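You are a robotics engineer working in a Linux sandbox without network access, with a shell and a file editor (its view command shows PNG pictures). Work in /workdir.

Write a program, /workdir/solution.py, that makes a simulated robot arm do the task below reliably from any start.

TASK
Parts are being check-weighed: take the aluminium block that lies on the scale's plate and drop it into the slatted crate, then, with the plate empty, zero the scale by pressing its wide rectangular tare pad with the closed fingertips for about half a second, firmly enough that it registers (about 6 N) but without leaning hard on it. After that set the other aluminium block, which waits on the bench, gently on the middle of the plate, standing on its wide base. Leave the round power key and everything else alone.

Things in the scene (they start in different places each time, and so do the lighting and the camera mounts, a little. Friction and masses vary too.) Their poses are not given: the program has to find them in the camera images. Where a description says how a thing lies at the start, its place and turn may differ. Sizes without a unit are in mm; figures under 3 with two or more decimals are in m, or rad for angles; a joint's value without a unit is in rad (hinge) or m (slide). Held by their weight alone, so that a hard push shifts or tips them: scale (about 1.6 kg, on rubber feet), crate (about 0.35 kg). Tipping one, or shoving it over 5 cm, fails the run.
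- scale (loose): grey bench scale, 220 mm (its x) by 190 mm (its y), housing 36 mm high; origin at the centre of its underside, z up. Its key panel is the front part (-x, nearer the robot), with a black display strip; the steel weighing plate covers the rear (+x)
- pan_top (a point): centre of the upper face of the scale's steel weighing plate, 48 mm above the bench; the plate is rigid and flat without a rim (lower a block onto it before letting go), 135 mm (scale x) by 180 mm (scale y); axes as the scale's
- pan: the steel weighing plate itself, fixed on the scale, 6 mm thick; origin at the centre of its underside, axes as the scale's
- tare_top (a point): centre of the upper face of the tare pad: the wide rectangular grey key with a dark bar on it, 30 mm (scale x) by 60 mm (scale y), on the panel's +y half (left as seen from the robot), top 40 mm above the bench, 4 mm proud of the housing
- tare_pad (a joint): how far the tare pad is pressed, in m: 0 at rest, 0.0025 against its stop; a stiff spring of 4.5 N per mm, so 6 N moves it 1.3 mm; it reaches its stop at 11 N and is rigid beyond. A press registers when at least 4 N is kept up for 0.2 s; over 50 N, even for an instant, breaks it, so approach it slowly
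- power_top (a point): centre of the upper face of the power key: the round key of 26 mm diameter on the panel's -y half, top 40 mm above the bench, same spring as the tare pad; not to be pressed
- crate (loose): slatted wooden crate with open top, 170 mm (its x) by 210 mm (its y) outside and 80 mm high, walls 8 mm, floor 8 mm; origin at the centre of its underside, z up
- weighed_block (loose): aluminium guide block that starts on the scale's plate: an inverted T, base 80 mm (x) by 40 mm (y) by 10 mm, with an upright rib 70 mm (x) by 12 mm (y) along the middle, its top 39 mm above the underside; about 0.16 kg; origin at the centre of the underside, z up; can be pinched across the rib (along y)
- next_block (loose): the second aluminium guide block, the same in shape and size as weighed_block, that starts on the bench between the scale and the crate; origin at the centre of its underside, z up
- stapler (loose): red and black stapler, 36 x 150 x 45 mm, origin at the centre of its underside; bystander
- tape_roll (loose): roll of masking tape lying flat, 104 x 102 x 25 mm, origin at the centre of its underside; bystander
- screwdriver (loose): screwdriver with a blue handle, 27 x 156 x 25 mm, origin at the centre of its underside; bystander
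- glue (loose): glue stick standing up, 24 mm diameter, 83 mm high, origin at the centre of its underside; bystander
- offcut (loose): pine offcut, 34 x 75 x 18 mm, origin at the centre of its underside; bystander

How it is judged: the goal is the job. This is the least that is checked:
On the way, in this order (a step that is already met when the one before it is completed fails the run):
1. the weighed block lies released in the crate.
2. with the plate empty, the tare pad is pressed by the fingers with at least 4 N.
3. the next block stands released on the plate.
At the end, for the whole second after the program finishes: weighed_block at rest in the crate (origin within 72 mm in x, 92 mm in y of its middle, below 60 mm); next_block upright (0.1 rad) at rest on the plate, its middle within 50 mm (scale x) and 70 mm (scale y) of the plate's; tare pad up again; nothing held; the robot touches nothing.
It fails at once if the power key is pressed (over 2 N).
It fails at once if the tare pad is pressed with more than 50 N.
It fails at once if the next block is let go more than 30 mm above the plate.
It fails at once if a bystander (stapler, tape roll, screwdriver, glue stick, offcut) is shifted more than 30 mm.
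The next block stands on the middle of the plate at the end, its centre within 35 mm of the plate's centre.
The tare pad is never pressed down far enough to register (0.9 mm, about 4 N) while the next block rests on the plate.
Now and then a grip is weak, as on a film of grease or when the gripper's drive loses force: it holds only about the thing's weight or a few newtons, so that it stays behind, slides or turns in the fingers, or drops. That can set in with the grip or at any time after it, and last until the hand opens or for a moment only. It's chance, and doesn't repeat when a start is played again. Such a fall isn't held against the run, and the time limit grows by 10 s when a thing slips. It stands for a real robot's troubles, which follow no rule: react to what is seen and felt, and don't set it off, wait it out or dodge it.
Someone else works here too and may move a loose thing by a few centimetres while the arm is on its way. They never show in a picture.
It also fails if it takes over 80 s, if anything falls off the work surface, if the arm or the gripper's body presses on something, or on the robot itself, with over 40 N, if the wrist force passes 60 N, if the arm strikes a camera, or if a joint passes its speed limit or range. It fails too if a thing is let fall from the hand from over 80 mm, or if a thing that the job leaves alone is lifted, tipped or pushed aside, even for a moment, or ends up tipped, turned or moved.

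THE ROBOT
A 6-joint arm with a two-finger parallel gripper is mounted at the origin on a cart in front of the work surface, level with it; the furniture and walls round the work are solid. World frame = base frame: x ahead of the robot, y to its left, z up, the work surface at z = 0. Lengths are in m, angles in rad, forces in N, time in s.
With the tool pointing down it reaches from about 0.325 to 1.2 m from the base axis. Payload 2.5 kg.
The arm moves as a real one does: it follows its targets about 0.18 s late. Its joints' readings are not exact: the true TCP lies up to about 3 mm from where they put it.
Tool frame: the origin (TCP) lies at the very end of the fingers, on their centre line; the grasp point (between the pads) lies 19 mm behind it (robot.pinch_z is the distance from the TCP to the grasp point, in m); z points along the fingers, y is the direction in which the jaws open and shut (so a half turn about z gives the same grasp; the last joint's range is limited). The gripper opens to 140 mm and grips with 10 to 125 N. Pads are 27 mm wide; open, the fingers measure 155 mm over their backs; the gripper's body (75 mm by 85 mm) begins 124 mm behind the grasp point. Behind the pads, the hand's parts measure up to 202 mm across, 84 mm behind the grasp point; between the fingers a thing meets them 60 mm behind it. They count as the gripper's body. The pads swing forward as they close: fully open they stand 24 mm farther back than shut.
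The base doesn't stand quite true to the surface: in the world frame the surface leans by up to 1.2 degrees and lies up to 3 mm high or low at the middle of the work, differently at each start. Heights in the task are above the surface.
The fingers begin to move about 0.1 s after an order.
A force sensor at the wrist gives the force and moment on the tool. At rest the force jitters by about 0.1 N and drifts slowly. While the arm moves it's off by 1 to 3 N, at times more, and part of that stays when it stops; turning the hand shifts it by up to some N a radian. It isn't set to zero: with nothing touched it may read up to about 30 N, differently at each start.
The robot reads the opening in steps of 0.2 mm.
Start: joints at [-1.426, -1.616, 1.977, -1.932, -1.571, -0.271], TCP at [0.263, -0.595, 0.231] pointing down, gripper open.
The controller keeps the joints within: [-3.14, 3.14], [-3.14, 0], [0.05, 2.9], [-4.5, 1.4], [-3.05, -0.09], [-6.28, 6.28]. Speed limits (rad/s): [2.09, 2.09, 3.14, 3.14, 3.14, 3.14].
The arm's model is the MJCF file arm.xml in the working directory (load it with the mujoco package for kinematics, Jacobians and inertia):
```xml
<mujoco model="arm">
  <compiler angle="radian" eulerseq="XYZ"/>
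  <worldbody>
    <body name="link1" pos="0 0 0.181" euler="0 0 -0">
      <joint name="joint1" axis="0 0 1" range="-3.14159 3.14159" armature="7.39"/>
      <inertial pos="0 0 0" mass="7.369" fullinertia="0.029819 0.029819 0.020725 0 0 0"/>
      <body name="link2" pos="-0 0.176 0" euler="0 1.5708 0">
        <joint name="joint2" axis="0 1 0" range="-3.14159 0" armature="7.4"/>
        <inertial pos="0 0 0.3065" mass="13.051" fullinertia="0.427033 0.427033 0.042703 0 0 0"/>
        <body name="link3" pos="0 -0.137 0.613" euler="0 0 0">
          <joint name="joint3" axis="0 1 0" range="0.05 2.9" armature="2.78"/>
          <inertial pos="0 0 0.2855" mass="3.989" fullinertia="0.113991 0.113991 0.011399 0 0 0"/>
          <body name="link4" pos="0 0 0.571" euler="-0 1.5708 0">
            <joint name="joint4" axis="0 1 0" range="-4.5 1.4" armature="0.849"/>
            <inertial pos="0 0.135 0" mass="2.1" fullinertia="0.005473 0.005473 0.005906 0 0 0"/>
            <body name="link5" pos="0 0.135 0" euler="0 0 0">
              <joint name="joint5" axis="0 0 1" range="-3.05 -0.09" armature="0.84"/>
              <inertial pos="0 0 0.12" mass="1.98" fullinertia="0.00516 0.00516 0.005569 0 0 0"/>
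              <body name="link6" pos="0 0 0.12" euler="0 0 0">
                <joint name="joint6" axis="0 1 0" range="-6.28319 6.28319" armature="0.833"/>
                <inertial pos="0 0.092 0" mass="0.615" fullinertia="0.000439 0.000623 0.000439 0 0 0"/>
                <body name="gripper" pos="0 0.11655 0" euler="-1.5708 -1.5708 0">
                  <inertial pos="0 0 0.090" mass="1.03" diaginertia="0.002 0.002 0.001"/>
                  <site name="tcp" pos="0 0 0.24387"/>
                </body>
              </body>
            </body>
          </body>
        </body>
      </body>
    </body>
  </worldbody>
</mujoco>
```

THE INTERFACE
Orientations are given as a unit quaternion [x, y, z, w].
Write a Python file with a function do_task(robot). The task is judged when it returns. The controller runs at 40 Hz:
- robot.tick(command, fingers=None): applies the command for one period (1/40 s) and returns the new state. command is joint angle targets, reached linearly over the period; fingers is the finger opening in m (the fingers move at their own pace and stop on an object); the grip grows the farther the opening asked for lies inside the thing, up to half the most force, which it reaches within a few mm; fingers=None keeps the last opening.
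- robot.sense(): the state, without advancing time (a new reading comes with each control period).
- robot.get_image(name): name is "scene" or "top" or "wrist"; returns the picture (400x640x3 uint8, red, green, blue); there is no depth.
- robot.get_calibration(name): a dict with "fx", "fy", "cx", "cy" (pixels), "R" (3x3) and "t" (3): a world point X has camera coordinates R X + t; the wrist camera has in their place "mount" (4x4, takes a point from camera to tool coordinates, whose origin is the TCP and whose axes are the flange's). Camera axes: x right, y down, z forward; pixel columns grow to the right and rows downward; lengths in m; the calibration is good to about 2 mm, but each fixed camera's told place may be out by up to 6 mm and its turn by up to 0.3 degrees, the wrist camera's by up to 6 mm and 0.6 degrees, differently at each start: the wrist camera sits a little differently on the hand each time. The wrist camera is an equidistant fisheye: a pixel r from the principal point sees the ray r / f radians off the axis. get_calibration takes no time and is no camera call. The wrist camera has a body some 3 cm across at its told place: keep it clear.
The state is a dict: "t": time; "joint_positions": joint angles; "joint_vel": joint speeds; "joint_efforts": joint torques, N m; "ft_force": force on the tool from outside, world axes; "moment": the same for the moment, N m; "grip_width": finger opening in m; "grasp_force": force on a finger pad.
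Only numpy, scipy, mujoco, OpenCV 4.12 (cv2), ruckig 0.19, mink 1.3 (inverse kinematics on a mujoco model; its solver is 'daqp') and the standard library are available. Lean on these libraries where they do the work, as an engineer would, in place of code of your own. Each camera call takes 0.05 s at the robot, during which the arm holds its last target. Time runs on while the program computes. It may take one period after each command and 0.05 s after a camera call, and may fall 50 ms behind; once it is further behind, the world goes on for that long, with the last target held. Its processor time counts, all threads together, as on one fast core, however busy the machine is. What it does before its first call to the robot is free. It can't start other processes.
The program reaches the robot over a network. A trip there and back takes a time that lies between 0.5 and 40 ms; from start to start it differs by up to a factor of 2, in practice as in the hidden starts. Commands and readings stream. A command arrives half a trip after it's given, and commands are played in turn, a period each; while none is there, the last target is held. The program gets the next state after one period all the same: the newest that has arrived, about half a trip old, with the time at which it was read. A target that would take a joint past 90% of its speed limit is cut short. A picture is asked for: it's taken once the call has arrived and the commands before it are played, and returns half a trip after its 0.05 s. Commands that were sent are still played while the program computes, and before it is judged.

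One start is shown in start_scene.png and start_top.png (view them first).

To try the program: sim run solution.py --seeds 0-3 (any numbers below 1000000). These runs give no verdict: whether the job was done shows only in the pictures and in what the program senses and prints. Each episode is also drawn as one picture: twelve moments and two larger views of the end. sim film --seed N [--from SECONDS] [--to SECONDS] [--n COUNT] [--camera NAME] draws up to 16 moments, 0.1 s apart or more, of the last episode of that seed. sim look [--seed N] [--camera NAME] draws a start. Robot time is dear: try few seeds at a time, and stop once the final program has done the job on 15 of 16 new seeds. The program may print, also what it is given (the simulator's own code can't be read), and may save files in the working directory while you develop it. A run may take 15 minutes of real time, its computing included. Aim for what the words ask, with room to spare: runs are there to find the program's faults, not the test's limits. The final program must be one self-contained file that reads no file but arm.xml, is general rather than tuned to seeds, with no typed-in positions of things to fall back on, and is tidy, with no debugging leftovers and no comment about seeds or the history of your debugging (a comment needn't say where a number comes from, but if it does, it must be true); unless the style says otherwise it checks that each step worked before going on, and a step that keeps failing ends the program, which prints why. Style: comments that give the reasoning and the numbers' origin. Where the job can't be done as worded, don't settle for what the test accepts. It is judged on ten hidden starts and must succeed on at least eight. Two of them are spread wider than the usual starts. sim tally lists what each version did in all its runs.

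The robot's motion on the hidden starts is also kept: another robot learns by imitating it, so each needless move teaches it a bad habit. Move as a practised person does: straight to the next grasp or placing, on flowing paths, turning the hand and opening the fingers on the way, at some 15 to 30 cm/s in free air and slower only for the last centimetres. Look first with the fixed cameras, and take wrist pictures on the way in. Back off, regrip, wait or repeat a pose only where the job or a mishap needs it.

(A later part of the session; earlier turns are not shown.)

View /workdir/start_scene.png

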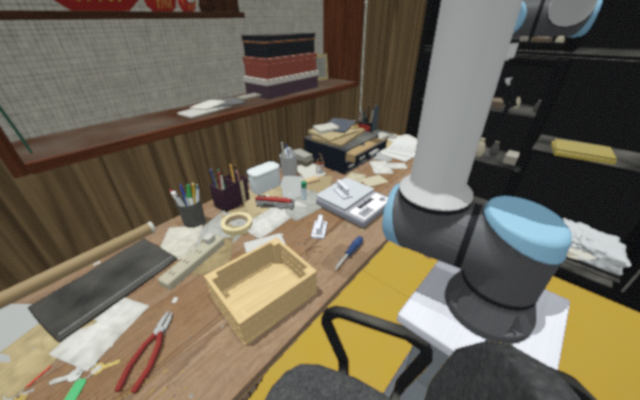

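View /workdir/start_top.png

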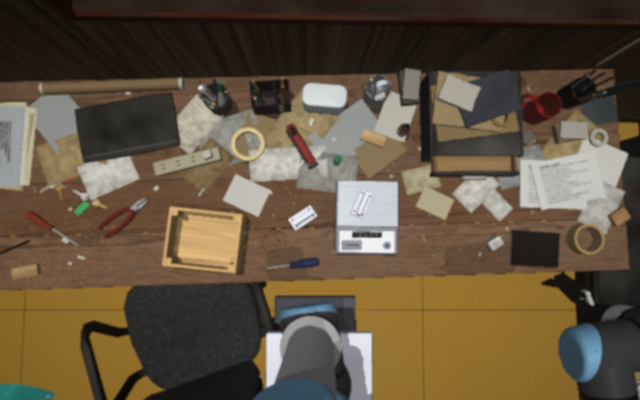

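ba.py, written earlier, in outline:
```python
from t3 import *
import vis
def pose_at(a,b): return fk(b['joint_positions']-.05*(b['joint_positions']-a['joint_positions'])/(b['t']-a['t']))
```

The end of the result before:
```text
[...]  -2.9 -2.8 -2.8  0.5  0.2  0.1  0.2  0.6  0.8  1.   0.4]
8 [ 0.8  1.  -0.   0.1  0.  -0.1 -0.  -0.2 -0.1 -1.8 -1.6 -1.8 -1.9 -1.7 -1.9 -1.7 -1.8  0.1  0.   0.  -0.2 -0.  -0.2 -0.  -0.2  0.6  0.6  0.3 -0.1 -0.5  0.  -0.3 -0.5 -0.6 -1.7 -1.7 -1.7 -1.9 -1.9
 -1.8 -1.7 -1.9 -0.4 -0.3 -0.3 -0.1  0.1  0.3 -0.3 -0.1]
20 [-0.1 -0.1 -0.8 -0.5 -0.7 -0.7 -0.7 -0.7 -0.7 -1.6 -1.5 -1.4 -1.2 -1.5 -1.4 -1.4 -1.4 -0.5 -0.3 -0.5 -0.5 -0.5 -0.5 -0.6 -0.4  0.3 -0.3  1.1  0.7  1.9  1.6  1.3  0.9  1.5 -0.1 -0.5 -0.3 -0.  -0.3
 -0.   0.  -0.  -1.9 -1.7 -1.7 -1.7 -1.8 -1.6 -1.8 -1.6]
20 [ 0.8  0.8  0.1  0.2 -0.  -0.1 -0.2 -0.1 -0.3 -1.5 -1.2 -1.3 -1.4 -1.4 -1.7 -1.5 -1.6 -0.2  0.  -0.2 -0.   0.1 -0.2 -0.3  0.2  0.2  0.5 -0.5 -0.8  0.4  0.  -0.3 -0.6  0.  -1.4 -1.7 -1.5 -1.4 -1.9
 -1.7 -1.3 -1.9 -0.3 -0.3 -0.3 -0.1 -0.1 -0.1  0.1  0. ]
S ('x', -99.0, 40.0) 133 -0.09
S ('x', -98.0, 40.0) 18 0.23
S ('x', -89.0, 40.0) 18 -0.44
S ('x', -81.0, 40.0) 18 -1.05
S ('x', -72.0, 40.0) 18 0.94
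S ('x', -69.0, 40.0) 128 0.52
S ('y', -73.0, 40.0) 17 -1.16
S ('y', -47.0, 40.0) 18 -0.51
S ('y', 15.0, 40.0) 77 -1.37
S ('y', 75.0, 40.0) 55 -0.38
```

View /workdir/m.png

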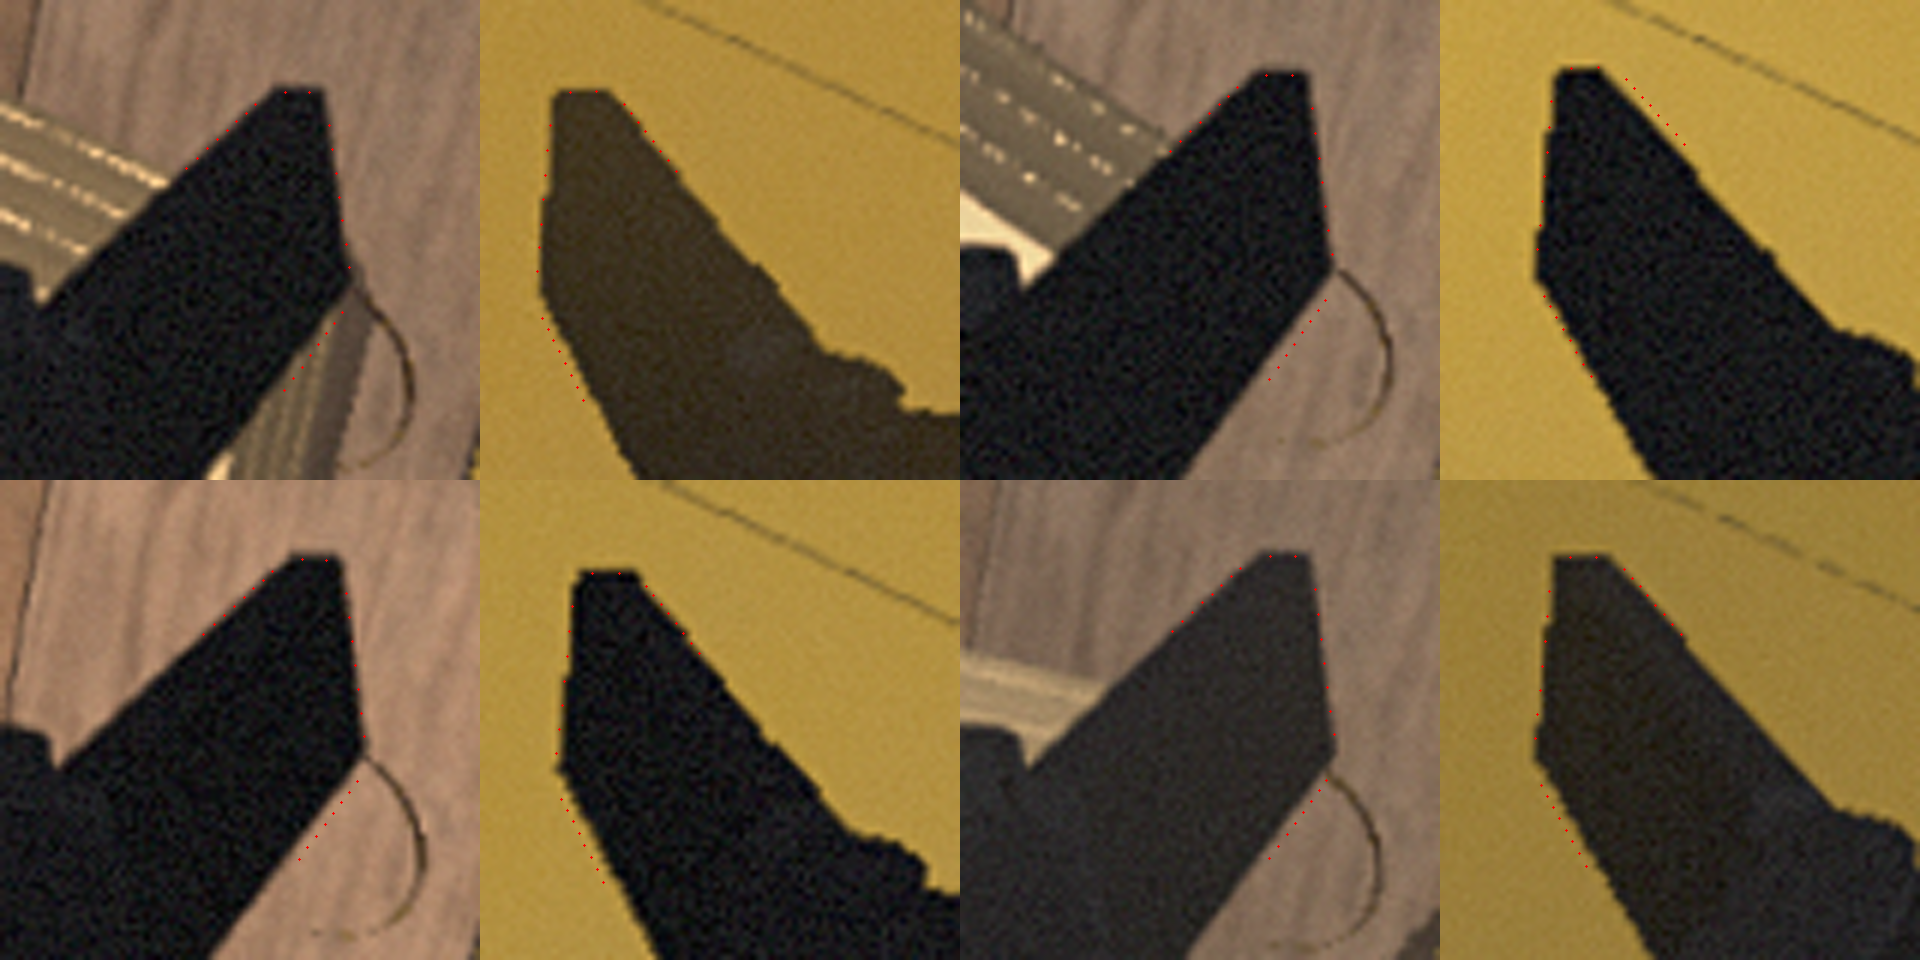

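```bash
cd /workdir; cat > t5.py <<'E'
from ba import *
S=pickle.load(open('d/s1799220825.434.pkl','rb'))
out=[]
for name,s in (('top',2.2),('scene',2.2)):
    im,c=S[name]; v=View(im,c,np.linalg.inv(frame(c['t'],c['R'])))
    o=cv2.resize(im[...,::-1],None,fx=s,fy=s,interpolation=cv2.INTER_CUBIC)
    for b in (box((630,1000),(-650,-300),(0,140)),box((770,1000),(-300,-200),(0,140)),box((830,1000),(-200,400),(0,190))):
        P=np.int32(v.project(b[0]+CORNERS*b[1])*s)
        for i in range(8):
            for k in (1,2,4):
                if not i&k: cv2.line(o,tuple(P[i]),tuple(P[i|k]),(0,255,0) if i&1 else (255,0,0))
    out.append(o[60:660])
cv2.imwrite('m.png',np.vstack(out))
E
python3 t5.py
```

View /workdir/m.png

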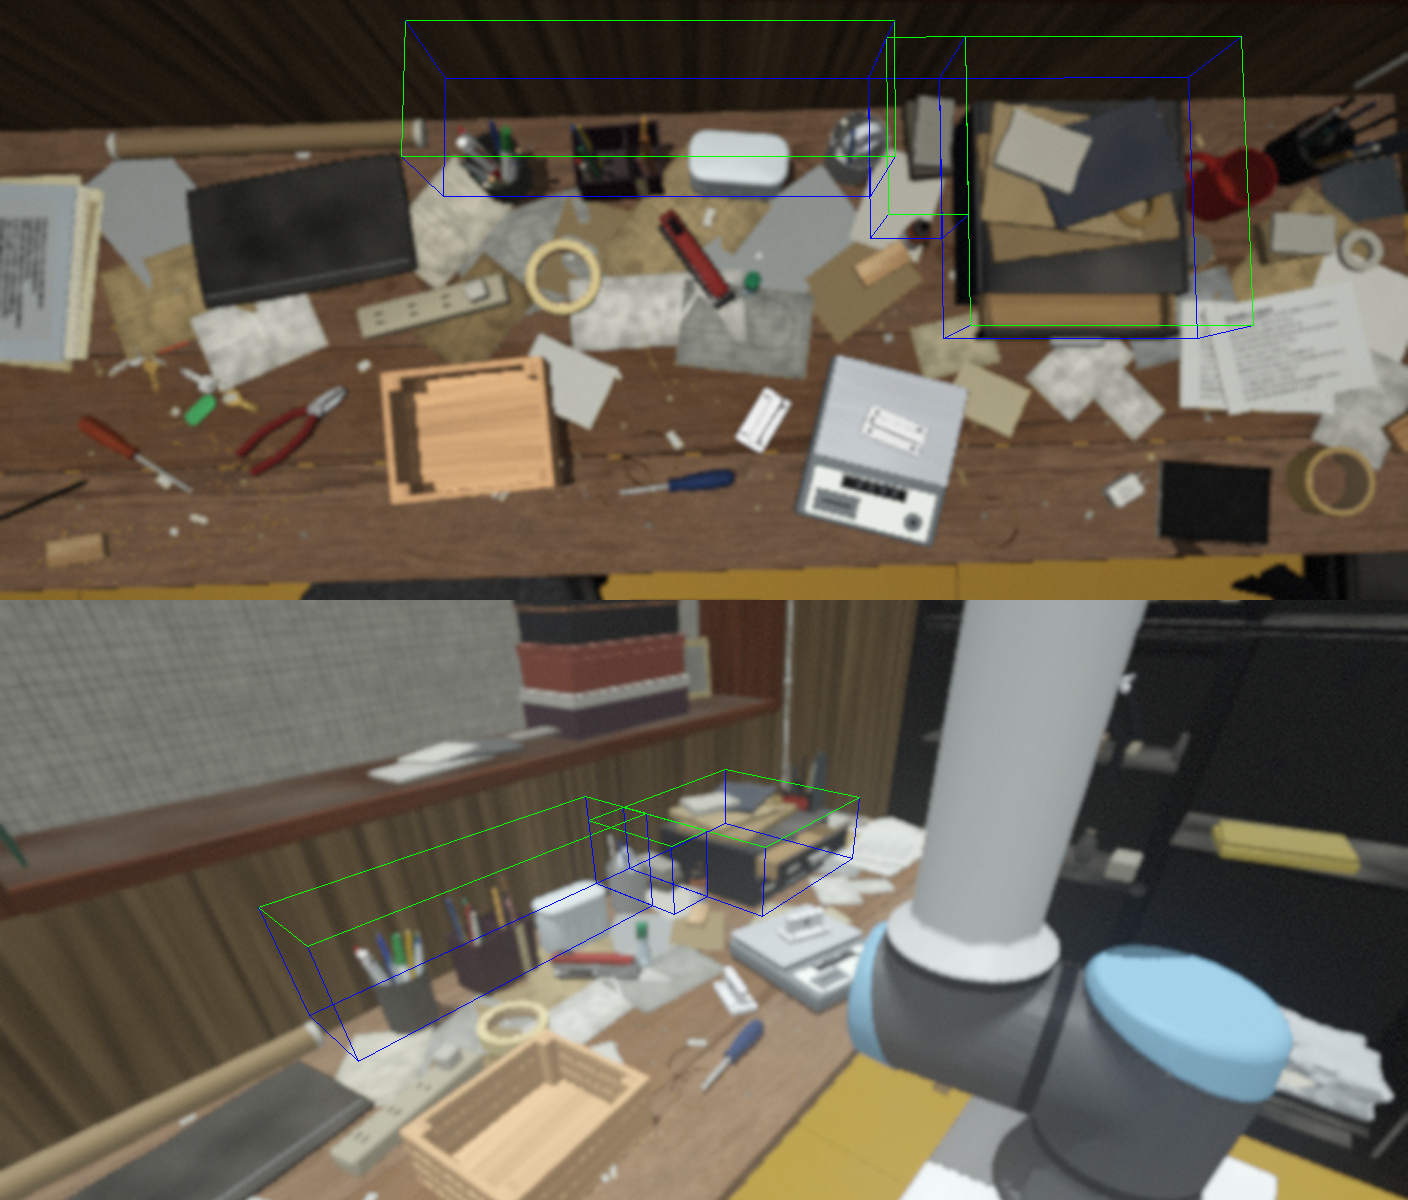

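```bash
cd /workdir; cat > solution.py <<'E'
"""Check-weighing: weighed block into the crate, tare the scale, next block onto the plate.

Seeing    Edge models of the scale, crate and blocks are searched for in the top picture and then
          followed in wrist pictures taken on the way in, so a thing that was moved is caught.
Reaching  An office chair stands where the arm's shoulder would swing to serve the left half of the
          bench. Joint 1 is held short of it, and the hand leans over to make up the reach. Every hand
          pose is the cheapest of many candidates that is within reach and clear of everything.
Moving    Each move is one rounded arc from contact to contact, corrected in flight.
Checking  Grips are checked by width, force and sight, the press by force, both placings by sight.
          A step that goes wrong is tried again from where things then lie.

Poses are 4x4 matrices in the base frame. Box and outline figures are in mm, all else is in SI units.
"""
import functools
import itertools

import cv2
import mink
import mujoco
import numpy as np
import ruckig
from scipy.ndimage import gaussian_filter1d
from scipy.spatial.transform import Rotation

cv2.setNumThreads(1)  # all threads' time is charged, so more of them gain nothing

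PERIOD = 1 / 40
TRIES = 4             # per step; four of one step still fit into the 80 s


class Mishap(Exception):
    """Something went wrong that another try may cure."""


# ---------------------------------------------------------------------------------------------- geometry

X, Y, Z = np.eye(3)
DOWN = np.diag([1.0, -1.0, -1.0])  # the tool pointing straight down, its x ahead
CORNERS = np.array(list(itertools.product((-1.0, 1.0), repeat=3)))
inverse = np.linalg.inv


def frame(position=(0, 0, 0), rotation=np.eye(3)):
    """A pose, or a stack of them if the arguments are stacks."""
    pose = np.zeros(np.broadcast_shapes(np.shape(position)[:-1], rotation.shape[:-2]) + (4, 4))
    pose[..., :3, :3], pose[..., :3, 3], pose[..., 3, 3] = rotation, position, 1
    return pose


def turn(rotation_vector):
    return Rotation.from_rotvec(rotation_vector).as_matrix()


def apply(pose, points):
    """Points of the pose's frame in the frame outside it."""
    return np.asarray(points) @ pose[:3, :3].T + pose[:3, 3]


def unit(vector):
    return vector / (np.linalg.norm(vector, axis=-1, keepdims=True) + 1e-12)


def angle_between(poses, others):
    return np.arccos(np.clip(((poses[..., :3, :3] * others[..., :3, :3]).sum((-1, -2)) - 1) / 2, -1, 1))


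def table(*columns):
    """All combinations of the columns' values, as one array per column."""
    return [grid.ravel() for grid in np.meshgrid(*columns, indexing="ij")]


def box(x, y, z):
    """(centre, half size) of the box that spans these ranges."""
    ranges = np.array([x, y, z]) / 1000
    return ranges.mean(1), np.ptp(ranges, axis=1) / 2


def skin(boxes, spacing):
    """Points spread over the boxes' faces."""
    points = []
    for centre, half in boxes:
        grid = np.stack(table(*(np.linspace(-1, 1, int(2 * h / spacing) + 2) for h in half)), 1)
        points.append(centre + half * grid[abs(grid).max(1) == 1])
    return np.vstack(points)


def across(point, along, towards):
    """2D unit normals of the lines point-along, on the side where towards lies."""
    normal = unit((along - point)[:, ::-1] * (1, -1))
    return normal * np.sign(((towards - point) * normal).sum(1, keepdims=True))


# ------------------------------------------------------------------------------------------------ things
# Sizes are the task's. Where the panel's parts and the block's holes lie was measured in wrist pictures.

BASE, RIB = box((-40, 40), (-20, 20), (0, 10)), box((-35, 35), (-6, 6), (10, 39))
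BLOCK_MIDDLE = 0.0134 * Z  # centre of mass of those two boxes
BLOCK_SKIN = skin([BASE, RIB], 0.02)
HOUSING, PLATE = box((-110, 110), (-95, 95), (0, 36)), box((-27.5, 107.5), (-90, 90), (42, 48))
TARE_PAD, POWER_KEY = box((-99, -69), (14, 74), (36, 40)), box((-98, -72), (-73, -47), (36, 40))
PLATE_TOP, TARE_TOP = PLATE[0] + PLATE[1] * Z, TARE_PAD[0] + TARE_PAD[1] * Z
CRATE_OUTSIDE, CRATE_FLOOR = box((-85, 85), (-105, 105), (0, 80)), box((-77, 77), (-97, 97), (0, 8))
CRATE_WALLS = ([box((77 * s, 85 * s), (-105, 105), (0, 80)) for s in (-1, 1)]
               + [box((-85, 85), (97 * s, 105 * s), (0, 80)) for s in (-1, 1)])
# A block rests upright, on its side (on the edges of base and rib: 90 + atan(14/29) degrees of roll)
# or on its end (likewise: 90 + atan(5/29) degrees of pitch).
RESTS = [np.eye(3), turn(np.radians(115.8) * X), turn(np.radians(99.8) * Y)]

# What the arm must stay out of, besides the loose things: the bench, the wall, and the fixed clutter
# (letter trays, bottle, pen cups), boxed generously in the fixed cameras' pictures.
FURNITURE = [box((-900, 2000), (-2000, 2000), (-500, 0)), box((920, 2000), (-2000, 2000), (0, 2000)),
             box((630, 1000), (-900, -300), (0, 160)), box((760, 1000), (-300, -200), (0, 150)),
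             box((820, 1000), (-200, 900), (0, 190))]


class Shape:
    """The edges that a thing shows in a picture, as sample points.

    tint weighs red, green and blue into the grey in which the thing stands out best, and level is the
    height of the plane near which most edges lie.
    """

    def __init__(self, tint, spacing, level, solids=()):
        self.tint, self.spacing, self.level, self.solids = np.float32([tint]), spacing, level, solids
        self.rows = np.zeros((0, 17))

    def add(self, point, tangent, inward, normal, neighbour, shades):
        """An edge point of the face with this normal, which lies inward of it; neighbour is the normal of
        the face beyond the edge, and shades says how light the two faces' paints are."""
        self.rows = np.vstack([self.rows, np.r_[point, tangent, inward, normal, neighbour, shades]])

    def line(self, start, end, inward, normal, neighbour, shades=(1, 1)):
        count = max(2, round(np.linalg.norm(end - start) / self.spacing))
        for share in (np.arange(count) + 0.5) / count:
            self.add(start + share * (end - start), unit(end - start), inward, normal, neighbour, shades)

    def face(self, solid, normal, shades=(1, 1), painted=False, footed=False):
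        """The outline of a box's face; painted on a flat ground, or footed on a level one, if so told."""
        centre, half = solid
        for out in (X, -X, Y, -Y, Z, -Z):
            if out @ normal == 0:
                middle, along = centre + half * (normal + out), half * np.cross(normal, out)
                neighbour = normal if painted else Z if footed and out[2] < 0 else out
                self.line(middle - along, middle + along, -out, normal, neighbour, shades)

    def disc(self, centre, radius, normal, shades, count):
        for angle in np.arange(count) * 2 * np.pi / count:
            out = turn(normal * angle) @ np.roll(normal, 1)
            self.add((np.array(centre) + radius * out) / 1000, np.cross(normal, out), -out, normal, normal, shades)

    def edges(self, pose, eye):
        """The edge points seen from eye: (places, tangents, directions to the lighter side, weights)."""
        rotation = pose[:3, :3]
        point, tangent, inward, normal, neighbour = (self.rows[:, k:k + 3] for k in range(0, 15, 3))
        sight = unit((eye - pose[:3, 3]) @ rotation - point)
        seen, both = (sight * normal).sum(1) > 0.1, (sight * neighbour).sum(1) > 0.1
        # The light comes mostly from above: upright faces show about 0.4 as light as level ones.
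        # An unknown background is taken to lie between the two.
        near, far = (self.rows[:, 15 + k] * (0.4 + 0.6 * np.maximum(n @ rotation[2], 0))
                     for k, n in enumerate((normal, neighbour)))
        contrast = np.log(near / np.where(both, far, 0.6))
        shared = both & (normal != neighbour).any(1)  # listed by both faces, so keep the lighter one's
        seen &= np.where(shared, contrast, abs(contrast)) > 0.15
        for centre, half in self.solids:  # slab test of each line of sight against the thing itself
            hits = (centre - point + np.array([-1, 1])[:, None, None] * (half - 2e-4)) / (sight + 1e-9)
            enter, leave = hits.min(0).max(1), hits.max(0).min(1)
            seen &= (leave < enter) | (leave < 0)
        lighter = inward * np.sign(contrast)[:, None]
        return (apply(pose, point[seen]), tangent[seen] @ rotation.T, lighter[seen] @ rotation.T,
                np.minimum(abs(contrast[seen]), 0.9))


def block_shape():
    shape = Shape((0, 0.4, 0.6), 0.006, 0.015, [BASE, RIB])  # blue tells metal from wood
    for normal in (X, -X, Y, -Y, Z):
        shape.face(BASE, normal)
        shape.face(RIB, normal, footed=True)
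    shape.face(BASE, -Z)
    for side in (-1, 1):
        shape.disc((0, 6 * side, 25), 4.5, side * Y, (0.5, 1), 6)
        for end in (-1, 1):
            shape.disc((30 * end, 13 * side, 10), 3, Z, (0.35, 1), 8)
    return shape


def scale_shape():
    shape = Shape((0.3, 0.3, 0.4), 0.008, 0.038, [PLATE])
    shape.face(PLATE, Z, (0.85, 1))
    shape.face(box((-106, -43), (-83, 83), (36, 36.5)), Z, (1, 0.6), painted=True)  # white panel
    shape.face(box((-63, -46), (-45, 45), (36, 37)), Z, (0.2, 1), painted=True)     # display
    shape.face(TARE_PAD, Z, (0.6, 1), painted=True)
    shape.disc((-85, -60, 40), 13, Z, (0.6, 1), 12)                                 # power key
    return shape


def crate_shape():
    shape = Shape((1.0, 0.5, -0.8), 0.008, 0.080)  # yellow tells pine from both bench and paper
    shape.face(CRATE_OUTSIDE, Z)
    for out, half_length in ((X, 0.08), (-X, 0.08), (Y, 0.06), (-Y, 0.06)):  # the rim between the corner posts
        middle, along = out * CRATE_FLOOR[1] + 0.08 * Z, half_length * np.cross(Z, out)
        shape.line(middle - along, middle + along, out, Z, -out)
    return shape


def finger_shape(origin):
    """The outline of the wide open fingertips as the wrist camera sees it, about a point of the tool frame.

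    The pads' long edges show 1 mm inside their 27 mm width in the pictures.
    """
    shape = Shape((0.5, 0.5, 0), 0.003, 0)
    for side in (-1, 1):
        for start, end, inward in (((13.2, 70.5, -24), (13.2, 77, -24), -Z), ((11, 70, -24), (-11, 70, -24), side * Y),
                                   ((-12.4, 70, -27), (-12.4, 70, -50), X), ((12.4, 77.5, -27), (12.4, 77.5, -50), X * -1)):
            start, end = (np.multiply(p, (1, side, 1)) / 1000 - origin for p in (start, end))
            shape.line(start, end, inward, -Z, -Z, (0.2, 1))
    return shape


BLOCK, SCALE, CRATE = block_shape(), scale_shape(), crate_shape()


# -------------------------------------------------------------------------------------------------- hand

PAD_HALF = 0.0135   # half a pad's width
PINCH = 0.0188      # TCP to grasp point
WRIST = 0.3604      # TCP to the point where the axes of joints 5 and 6 cross (arm.xml)
SIDESTEP = 0.174    # that point lies this far left of the plane through joint 1's axis (arm.xml)
MAX_LEAN = 1.26     # 72 degrees; further over, the gripper's body comes down to the level of the fingertips


def setback(opening):
    """How far the fingertips stand behind the TCP: they swing on an arc, by 24 mm at 140 mm of opening."""
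    return 0.1 * (0.9988 - np.sqrt(1 - (opening / 0.2 - 0.05) ** 2))


def finger_boxes(opening):
    """Pads, knuckles and links in the tool frame, after the task's figures and the wrist pictures."""
    h, s = 500 * opening, 1000 * setback(opening)
    return [box((-x, x), (side * inner, side * outer), z) for side in (-1, 1) for x, inner, outer, z in (
        (13.5, h, h + 8, (-s - 66, -s)), (13.5, h, h + 15, (-s - 66, -s - 45)),
        (17, h + 2, h + 32, (-s - 92, -s - 66)), (19, h / 2 + 8, h / 2 + 60, (-150, -s - 92)))]


@functools.cache
def hand_skin(millimetres):
    """Points on the fingers, the gripper's body, the camera and the last two joints, at this opening."""
    fingers = finger_boxes(millimetres / 1000)
    bulk = [box((-38, 38), (-64, 64), (-244, -143)), box((60, 105), (-12, 32), (-245, -200)),
            box((-50, 50), (-50, 50), (-420, -244))]
    return np.vstack([skin(fingers[::4], 0.014), skin(fingers, 0.03), skin(bulk, 0.04)])


def hand_points(opening, held=None):
    points = hand_skin(round(1000 * opening))
    return points if held is None else np.vstack([points, apply(held, BLOCK_SKIN)])


def leaning(heading, lean):
    """Hand rotations that lean the fingertips towards heading, with the jaws level and the camera on top."""
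    return Rotation.from_euler("ZY", np.c_[heading, -lean]).as_matrix() @ DOWN


def pose_of(coordinates):
    """Hand pose from (x, y, z, the tool axis' x and y, spin about it).

    The wrist's place over the bench is linear in these coordinates, so a blend of poses that spare the
    chair spares it too.
    """
    c = np.asarray(coordinates)
    sine = np.linalg.norm(c[..., 3:5], axis=-1, keepdims=True) + 1e-12
    tilt = (c[..., 4:5] * X - c[..., 3:4] * Y) * np.arcsin(np.minimum(sine, 1)) / sine
    return frame(c[..., :3], turn(tilt) @ turn(c[..., 5:6] * Z) @ DOWN)


def coordinates_of(pose, spin_near):
    c = np.r_[pose[:3, 3], pose[:2, 2], 0.0]
    rest = pose_of(c)[:3, :3].T @ pose[:3, :3]
    spins = np.arctan2(-rest[1, 0], rest[0, 0]) + 2 * np.pi * np.arange(-1, 2)
    spins = spins[(spins > -6) & (spins < 4.5)]  # joint 6 is about joint 1 less the spin, and ends at 6.28
    c[5] = spins[abs(spins - spin_near).argmin()]
    return c


class Grasps:
    """Every way considered to hold a block, in the block's frame.

    pose is where the hand goes and held where the block then sits in it. They differ for skewed grasps,
    in which the closing jaws swivel the block: a way out when neither of its axes suits the hand's lean.
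    """

    def __init__(self):
        pitches = np.radians(np.arange(-90, 91, 5))
        # heading, pitch, shift along the heading, skew, width, height of the pads' lowest corner, cost
        families = [table((0, np.pi), pitches, (-0.016, -0.008, 0), np.radians(np.arange(-30, 31, 10)), 0.012, 0.015, 0),
                    table((-np.pi / 2, np.pi / 2), pitches, (-0.006, 0), 0, 0.070, 0.015, 0.4),      # the rib's ends
                    table((-np.pi / 2, np.pi / 2), 2 * pitches, (-0.024, -0.016, -0.008, 0), 0, 0.080, 0.003, 2.5)]  # the base's
        heading, self.pitch, shift, self.skew, self.width, corner, cost = np.hstack(families)
        rotation = leaning(heading, self.pitch)
        # The grasp point lies over the block's middle, with the pads 5 mm above the base if on the rib.
        forward = PINCH * np.sin(self.pitch) + shift * np.sign(self.pitch + 1e-6)
        tips = np.c_[forward * np.cos(heading), forward * np.sin(heading), corner + PAD_HALF * abs(np.sin(self.pitch))]
        square = frame(tips + setback(self.width)[:, None] * rotation[:, :, 2], rotation)
        self.pose, self.held = frame(rotation=turn(self.skew[:, None] * Z)) @ square, inverse(square)
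        self.opening = self.width + 0.036 + 0.06 * abs(np.sin(self.skew))  # 18 mm to spare on each side
        self.cost = cost + 2 * abs(self.skew) + 12 * abs(shift)
        self.reach = np.linalg.norm((square @ (0, 0, -WRIST, 1))[:, :2], axis=1)  # wrist to block, seen from above


GRASPS = Grasps()


# ------------------------------------------------------------------------------------------------ seeing

class View:
    """One picture, with the lens and the camera's pose."""

    def __init__(self, image, lens, pose):
        self.image, self.lens, self.pose, self.eye = image, lens, pose, pose[:3, 3]
        self.free = np.pad(np.ones(np.subtract(image.shape[:2], 4), np.uint8), 2)  # the pixels that count
        self.tones = {}

    def project(self, points):
        p, lens = (points - self.eye) @ self.pose[:3, :3], self.lens
        if "mount" in lens:  # the wrist's equidistant fisheye
            radius = np.hypot(p[..., 0], p[..., 1]) + 1e-12
            gain = np.arctan2(radius, p[..., 2]) / radius
        else:
            gain = 1 / p[..., 2]
        return p[..., :2] * gain[..., None] * (lens["fx"], lens["fy"]) + (lens["cx"], lens["cy"])

    def cover(self, pose, boxes, grow=0):
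        """Mask of the pixels that the boxes cover."""
        mask = np.zeros_like(self.free)
        for centre, half in boxes:
            outline = cv2.convexHull(np.int32(self.project(apply(pose, centre + CORNERS * (half + grow)))))
            cv2.fillConvexPoly(mask, outline, 1)
        return mask

    def hide(self, pose, boxes, grow=0.002):
        self.free = self.free & (1 - self.cover(pose, boxes, grow))

    def within(self, mask):
        """The same picture with only the mask's pixels counting."""
        view = View(self.image, self.lens, self.pose)
        view.free, view.tones = self.free & mask, self.tones
        return view

    def tone(self, shape):
        if shape not in self.tones:  # the 15 grey levels keep noise in the dark from looking like contrast
            grey = cv2.GaussianBlur(cv2.transform(np.float32(self.image), shape.tint), (5, 5), 0.7)
            self.tones[shape] = np.maximum(grey, 0) + 15
        return self.tones[shape]

    @staticmethod
    def sample(layer, pixels):
        return cv2.remap(layer, np.float32(pixels), None, cv2.INTER_LINEAR, borderMode=cv2.BORDER_REPLICATE)

    def shows(self, shape, pose):
        """The share of the thing's edges that would be in sight at this pose."""
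        return self.sample(self.free, self.project(shape.edges(pose, self.eye)[0])[None]).mean()

    def search(self, shape, pose, reach, turns, cell, count):
        """The likeliest poses within reach (in x and y) of pose, at these turns about the vertical.

        The picture is laid flat on the thing's plane, in square cells. Each edge point of the model then
        collects the vote of its cell for an edge of its direction, at all shifts at once.
        """
        origin, level = pose[:3, 3], apply(pose, shape.level * Z)[2]
        layouts = []
        for turned in frame(origin, turn(np.outer(turns, Z)) @ pose[:3, :3]):
            point, tangent, lighter, _ = shape.edges(turned, self.eye)
            rays = np.array([point, point + 1e-4 * tangent, point + 1e-4 * lighter]) - self.eye
            flat = self.eye[:2] + rays[..., :2] * (level - self.eye[2]) / rays[..., 2:]
            normal = across(*flat)
            direction = np.int32(np.round(np.arctan2(normal[:, 1], normal[:, 0]) * 8 / np.pi)) % 16
            layouts.append((turned, np.int32(np.round((flat[0] - origin[:2]) / cell)), direction))
        margin = max(abs(cells).max() for _, cells, _ in layouts)
        steps = np.int32(np.ceil(np.broadcast_to(reach, 2) / cell))
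        axes = [origin[k] + cell * np.arange(-steps[k] - margin, steps[k] + margin + 1) for k in (0, 1)]
        pixels = self.project(np.concatenate(np.meshgrid(*axes, [level], indexing="ij"), -1))
        # In the logarithm an edge is as strong in shadow as in light. Wood grain stays below 0.03 a cell.
        tone, hidden = cv2.log(self.sample(self.tone(shape), pixels)), self.sample(self.free, pixels) == 0
        slope = np.stack([cv2.Sobel(tone, -1, 0, 1), cv2.Sobel(tone, -1, 1, 0)]) / 8
        slope /= np.hypot(*slope) + 0.03
        votes = []
        for angle in np.float32(np.arange(16) * np.pi / 8):
            vote = np.uint8(100 * np.maximum(np.cos(angle) * slope[0] + np.sin(angle) * slope[1], 0) ** 2)
            votes.append(np.where(hidden, np.uint8(15), vote + cv2.dilate(vote, None)))
        windows = np.lib.stride_tricks.sliding_window_view(np.array(votes), 2 * steps + 1, axis=(1, 2))
        scores = np.array([windows[(direction, *(cells + margin).T)].sum(0, dtype=np.uint16) / len(cells)
                           for _, cells, direction in layouts])
        found = []
        for _ in range(count):
            k, i, j = np.unravel_index(scores.argmax(), scores.shape)
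            found.append(frame(np.r_[(np.array([i, j]) - steps) * cell, 0]) @ layouts[k][0])
            scores[max(k - 1, 0):k + 2, max(i - 4, 0):i + 5, max(j - 4, 0):j + 5] = 0
        return found

    def match(self, shape, pose, reach):
        """For each edge point, the picture's edge within reach pixels of it: (how the pose moves the point
        across its edge, pixels to the edge, the edge's strength from 0 to 1, the point's weight)."""
        point, tangent, lighter, weight = shape.edges(pose, self.eye)
        pixel, *nudged = self.project(point + 1e-4 * np.array(np.broadcast_arrays(0.0, tangent, lighter, X, Y, Z)))
        normal = across(pixel, *nudged[:2])
        offsets = np.arange(-reach - 1, reach + 1.1, 0.5)
        profile = self.sample(self.tone(shape), pixel[:, None] + offsets[:, None] * normal[:, None])
        slope = profile[:, 2:] - profile[:, :-2]
        before, here, after = slope[:, :-2], slope[:, 1:-1], slope[:, 2:]
        strength = ((here >= before) & (here > after) & (here > 0)) * here / (abs(here) + 0.05 * profile[:, 2:-2])
        best = np.arange(len(point)), (strength * np.exp(-0.5 * (offsets[2:-2] / reach) ** 2)).argmax(1)
        between = np.clip((after - before)[best] / ((2 * here - before - after)[best] + 1e-9), -1, 1)  # parabola's top
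        push = np.stack([((p - pixel) * normal).sum(1) for p in nudged[2:]], 1) / 1e-4
        free = self.sample(self.free, pixel[None])[0] > 0
        # Hidden points don't count against a pose, but one that is mostly hidden mustn't score high.
        weight = weight / max(free @ weight, 0.6 * weight.sum())
        return (np.c_[push, np.cross(point - pose[:3, 3], push)], offsets[2:-2][best[1]] + 0.25 * between,
                strength[best] * free, weight)

    def fit(self, shape, pose, spread, reaches=(5, 3, 2, 2)):
        """(score from 0 to 1, pose) after pulling the model onto the edges by robust Gauss-Newton steps.

        spread is how far the pose may be out: three shifts and three turns, along the world's axes.
        """
        prior, moved = np.diag(1 / np.square(spread)), np.zeros(6)
        for reach in reaches:
            jacobian, miss, strength, weight = self.match(shape, pose, reach)
            step = np.zeros(6)
            for _ in range(3):
                trusted = jacobian.T * strength ** 2 / (1 + ((miss - jacobian @ step) / (0.3 * reach)) ** 2) ** 2
                step = np.linalg.solve(prior + trusted @ jacobian, trusted @ miss - prior @ moved)
            moved += step
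            pose = frame(pose[:3, 3] + step[:3], turn(step[3:]) @ pose[:3, :3])
        return (strength * np.exp(-0.5 * (miss - jacobian @ step) ** 2)) @ weight, pose

    def find(self, shape, pose, reach, turns, cell, count, spread):
        """The fits of the search's likeliest poses."""
        return [self.fit(shape, guess, spread) for guess in self.search(shape, pose, reach, turns, cell, count)]

    def greyness(self, points):
        """Near 1 where the picture is colourless like aluminium, near 0.5 on wood."""
        colours = self.sample(self.image, self.project(points)[None])[0] + 5.0
        return colours.min(1) / colours.max(1)


def best_of(fits):
    return max(fits, key=lambda fit: fit[0], default=(0, None))


def true_mount(image, lens):
    """The wrist camera's place on the hand, corrected so that the open fingertips lie where they are seen."""
    told = lens["mount"]
    pivot = frame(told[:3, 3])
    # Twice the stated errors (6 mm, 0.6 degrees), which can shift the fingertips by 13 pixels.
    score, seen = View(image, lens, told).fit(finger_shape(told[:3, 3]), pivot, (0.012,) * 3 + (0.02,) * 3, (14, 10, 6, 3, 2, 2))
    return pivot @ inverse(seen) @ told if score > 0.4 else told


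def bystanders(view, bench):
    """(pose, box) of the bystanders that stand higher than the fingertips go, told by their colours."""
    cell, found = 0.003, []
    for channel, ratio, height in ((0, 2.0, 45), (1, 1.3, 83), (2, 1.5, 25)):  # stapler, glue's cap, screwdriver
        grid = np.concatenate(np.meshgrid(np.arange(0.3, 0.85, cell), np.arange(-0.45, 0.45, cell), [height / 1000], indexing="ij"), -1)
        colours = view.sample(view.image, view.project(apply(bench, grid))) + 3.0
        mask = np.uint8(colours[..., channel] > ratio * np.delete(colours, channel, -1).max(-1))
        for outline in cv2.findContours(mask, cv2.RETR_EXTERNAL, cv2.CHAIN_APPROX_SIMPLE)[0]:
            if cv2.contourArea(outline) >= 10:
                (column, row), size, angle = cv2.minAreaRect(outline)
                y, x = np.multiply(size, 500 * cell) + 6  # blur pales the colour at the rim
                pose = bench @ frame((0.3 + row * cell, -0.45 + column * cell, 0), turn(-np.radians(angle) * Z))
                found.append((pose, box((-x, x), (-y, y), (0, height))))
    return found


# ---------------------------------------------------------------------------------------------- planning

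class Space:
    """Where the hand may go: short of the chair, within the arm's reach and clear of the obstacles."""

    def __init__(self, joint1_limit, obstacles):
        """obstacles are (pose, box, margin to keep from it)."""
        self.left = np.array([-np.sin(joint1_limit), np.cos(joint1_limit), 0])
        self.axes = np.float32([pose[:3, :3].T for pose, _, _ in obstacles]).transpose(1, 0, 2)
        centres = np.float32([apply(pose, solid[0]) for pose, solid, _ in obstacles])
        self.centres = (self.axes * centres).sum(-1)[..., None]
        self.halves = np.float32([solid[1] + margin for _, solid, margin in obstacles]).T[..., None]

    def slack(self, poses):
        """How much further left these hand poses could be shifted before joint 1 is at its limit."""
        return SIDESTEP - (poses[..., :3, 3] - WRIST * poses[..., :3, 2]) @ self.left

    @staticmethod
    def forearm_end(poses):
        """The two ends of joint 4's housing, and its distance ahead of the base axis (lengths from arm.xml)."""
        wrist = poses[..., :3, 3] - WRIST * poses[..., :3, 2]
        radius = np.maximum(np.hypot(wrist[..., 0], wrist[..., 1]), SIDESTEP)
        joint1 = (np.arctan2(wrist[..., 1], wrist[..., 0]) - np.arcsin(SIDESTEP / radius))[..., None]
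        ahead, side = np.cos(joint1) * X + np.sin(joint1) * Y, np.cos(joint1) * Y - np.sin(joint1) * X
        end = wrist + 0.12 * unit(np.cross(side, poses[..., :3, 2]))
        return np.stack([end, end - 0.17 * side], -2), (end * ahead).sum(-1)

    def strain(self, poses):
        """The cost of holding the hand so: leaning is avoided, and 25 mm of slack is welcome. Infinite
        past the chair, past the greatest lean, or with the elbow folded beyond about 2.7 rad."""
        lean, slack = np.arccos(np.clip(-poses[..., 2, 2], -1, 1)), self.slack(poses)
        ends, ahead = self.forearm_end(poses)
        possible = (slack >= 0) & (lean <= MAX_LEAN) & (ahead > 0.2) & (np.hypot(ahead, ends[..., 0, 2] - 0.181) > 0.27)
        under = np.maximum(-poses[..., 2, 0] - 0.05, 0)  # a camera under the hand sees things too flat
        return np.where(possible, lean + 2 * np.maximum(lean - 1, 0) + 12 * np.maximum(0.025 - slack, 0) + 1.5 * under, np.inf)

    def distance(self, points):
        local = (self.axes.reshape(-1, 3) @ np.float32(points).reshape(-1, 3).T).reshape(self.axes.shape[:2] + (-1,))
        return (abs(local - self.centres) - self.halves).max(0).min(0).reshape(points.shape[:-1])

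    def clearance(self, poses, points):
        """The least distance from the obstacles of the hand's points and of joint 4's housing (65 mm radius)."""
        hand = self.distance(points @ poses[..., :3, :3].swapaxes(-1, -2) + poses[..., None, :3, 3])
        return np.minimum(hand.min(-1), self.distance(self.forearm_end(poses)[0]).min(-1) - 0.065)

    def choose(self, poses, costs, points_of, keep=None):
        """Index of the best of the candidate poses, or None. points_of(index) gives the hand's points.

        Margins may be cut into by 4 mm, at a price. The earlier choice, keep, is favoured so that new
        pictures don't make the hand dither.
        """
        costs = costs + self.strain(poses)
        if keep is not None:
            costs[keep] -= 0.25
        best, least = None, np.inf
        for k in np.argsort(costs)[:600]:  # more would take too long, and be too awkward to want
            if costs[k] >= least:
                break
            cut = max(-self.clearance(poses[k], points_of(k)), 0)
            if cut < 0.004 and costs[k] + 250 * cut < least:
                best, least = k, costs[k] + 250 * cut
        return best

    def route(self, start, goal, points, rise):
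        """(distances, coordinates) along the lowest rounded arc from start to goal that keeps 20 mm clear.

        It leaves by at least rise and arrives over at least 65 mm, if possible halfway between the vertical
        and the tool's axis, which keeps the goal in the camera's sight.
        """
        ends = np.array([start, goal])
        at_ends = self.clearance(pose_of(ends), points)
        lowest = ends[:, 2] + (rise, 0.065)
        options = []
        for level, slant in itertools.product(lowest.min() + 0.02 * np.arange(10), (1, 0)):
            corners = ends.copy()
            corners[:, 2] = np.maximum(lowest, level)
            backwards = -ends[:, 3:5] / (1 + np.sqrt(1 - (ends[:, 3:5] ** 2).sum(1, keepdims=True)))
            corners[:, :2] += slant * backwards * (corners - ends)[:, 2:3]
            distances, path, across_leg = rounded([start, *corners, goal])
            # Near its ends the arc can't be clearer than they are.
            wanted = np.minimum(0.02, np.minimum(at_ends[0] + 0.5 * across_leg, at_ends[1] + 0.5 * (across_leg[-1] - across_leg)))
            spare = (self.clearance(pose_of(path[::3]), points) - wanted[::3]).min()
            options.append((spare, (distances, path)))
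            if spare > -0.003:
                break
        return best_of(options)[1]


def stride(path):
    """Lengths of a path's steps. A radian counts as 0.2 m, so a pure turn runs at 1.4 rad/s at most."""
    poses = pose_of(path)
    return np.hypot(np.linalg.norm(np.diff(path[:, :3], axis=0), axis=1), 0.2 * angle_between(poses[1:], poses[:-1])) + 1e-9


def rounded(corners):
    """(distances, coordinates, distances along the middle leg) of a three-legged path with blurred corners."""
    fine = np.vstack([corners[0]] + [np.linspace(a, b, 13)[1:] for a, b in itertools.pairwise(corners)])
    distances = np.r_[0, np.cumsum(stride(fine))]
    fine = np.c_[fine, np.clip(distances - distances[12], 0, distances[24] - distances[12])]
    even = np.linspace(0, distances[-1], int(distances[-1] / 0.005) + 2)
    path = np.stack([np.interp(even, distances, column) for column in fine.T], 1)
    # A blur of 25 mm; mirroring the path through its ends keeps them and their directions.
    path = gaussian_filter1d(np.pad(path, ((20, 20), (0, 0)), "reflect", reflect_type="odd"), 5, axis=0)[20:-20]
    return np.r_[0, np.cumsum(stride(path[:, :6]))], path[:, :6], path[:, 6]


# ------------------------------------------------------------------------------------------------ moving

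class Ramp:
    """A jerk-limited online trajectory in some coordinates, starting from zero."""

    def __init__(self, speeds, acceleration, jerk):
        """acceleration and jerk are given per unit of speed limit."""
        self.generator = ruckig.Ruckig(len(speeds), PERIOD)
        self.input, self.output = ruckig.InputParameter(len(speeds)), ruckig.OutputParameter(len(speeds))
        self.input.max_velocity = speeds
        self.input.max_acceleration, self.input.max_jerk = np.multiply(speeds, acceleration), np.multiply(speeds, jerk)
        self.position, self.done = np.zeros(len(speeds)), False

    def step(self, target):
        self.input.target_position = target
        self.done = self.generator.update(self.input, self.output) == ruckig.Result.Finished
        self.output.pass_to_input(self.input)
        self.position = np.array(self.output.new_position)


class Arm:
    """The robot, commanded in hand coordinates."""

    def __init__(self, robot):
        self.model = mujoco.MjModel.from_xml_path("arm.xml")
        self.solver, self.reader = mink.Configuration(self.model), mink.Configuration(self.model)
        self.task = mink.FrameTask("tcp", "site", position_cost=1.0, orientation_cost=0.2)
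        self.robot, self.state = robot, robot.sense()
        self.solver.update(self.state["joint_positions"])
        self.target = coordinates_of(self.tcp(), 0)
        self.opening, self.velocity = self.state["grip_width"], np.zeros(3)
        self.forces = [self.state["ft_force"]]

        # The base's lean shows in the torques that hold the resting arm, which are linear in gravity.
        self.up = -unit(np.linalg.lstsq(np.array([self.holding_torques(g) for g in (X, Y, Z)]).T,
                                        self.state["joint_efforts"], rcond=None)[0])
        # Slow sweeps of joint 1 met the chair at -0.22 - 2.0 up_x + 0.5 up_y, give or take 0.01 rad.
        self.joint1_limit = -0.22 - 2.0 * self.up[0] + 0.5 * self.up[1] - 0.03
        self.model.jnt_range[0, 1] = self.joint1_limit
        self.limits = [mink.ConfigurationLimit(self.model)]

        self.lens = robot.get_calibration("wrist")
        self.mount = true_mount(robot.get_image("wrist"), self.lens)

    def holding_torques(self, gravity):
        self.model.opt.gravity[:] = gravity
        self.reader.update(self.state["joint_positions"])
        mujoco.mj_forward(self.model, self.reader.data)
        return self.reader.data.qfrc_bias.copy()

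    def tcp(self, joints=None):
        """The hand's measured pose."""
        self.reader.update(self.state["joint_positions"] if joints is None else joints)
        return self.reader.get_transform_frame_to_world("tcp", "site").as_matrix()

    def command(self, target):
        """Spend one period going to these hand coordinates."""
        self.task.set_target(mink.SE3.from_matrix(pose_of(target)))
        for _ in range(2):
            self.solver.integrate_inplace(mink.solve_ik(self.solver, [self.task], 1.0, "daqp", 1e-6, limits=self.limits), 1.0)
        self.velocity, self.target = (target - self.target)[:3] / PERIOD, np.array(target)
        self.state = self.robot.tick(self.solver.q, self.opening)
        self.forces.append(self.state["ft_force"])

    def hold(self, seconds, until=lambda: False):
        for _ in range(round(seconds / PERIOD)):
            if until():
                break
            self.command(self.target)

    def resting_force(self):
        """The sensor's zero. It wanders, so it is taken from the readings 0.1 to 0.3 s ago."""
        return np.median(self.forces[-12:][:8], axis=0)

    def look(self):
        """A wrist picture with the hand hidden, and the hand's pose when it was taken."""
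        before = self.robot.sense()
        image = self.robot.get_image("wrist")
        self.state = after = self.robot.sense()
        # It shows the start of the call's 0.05 s: so timed, pictures taken moving and still agree.
        back = min(0.05 / max(after["t"] - before["t"], 1e-6), 1)
        tcp = self.tcp(after["joint_positions"] + back * (before["joint_positions"] - after["joint_positions"]))
        view = View(image, self.lens, tcp @ self.mount)
        view.hide(tcp, finger_boxes(after["grip_width"]) + [box((-18, 18), (-60, 60), (-190, -148))])
        return view, tcp


# --------------------------------------------------------------------------------------------------- job

SPEED, CLOSE_SPEED, CREEP = 0.28, 0.14, 0.010  # in free air, over the last 7 cm, and feeling for contact
HOVER = 0.006       # the creep begins this far above the expected contact, twice what sight gets wrong
SURE = 0.42         # fit score from which a thing counts as seen
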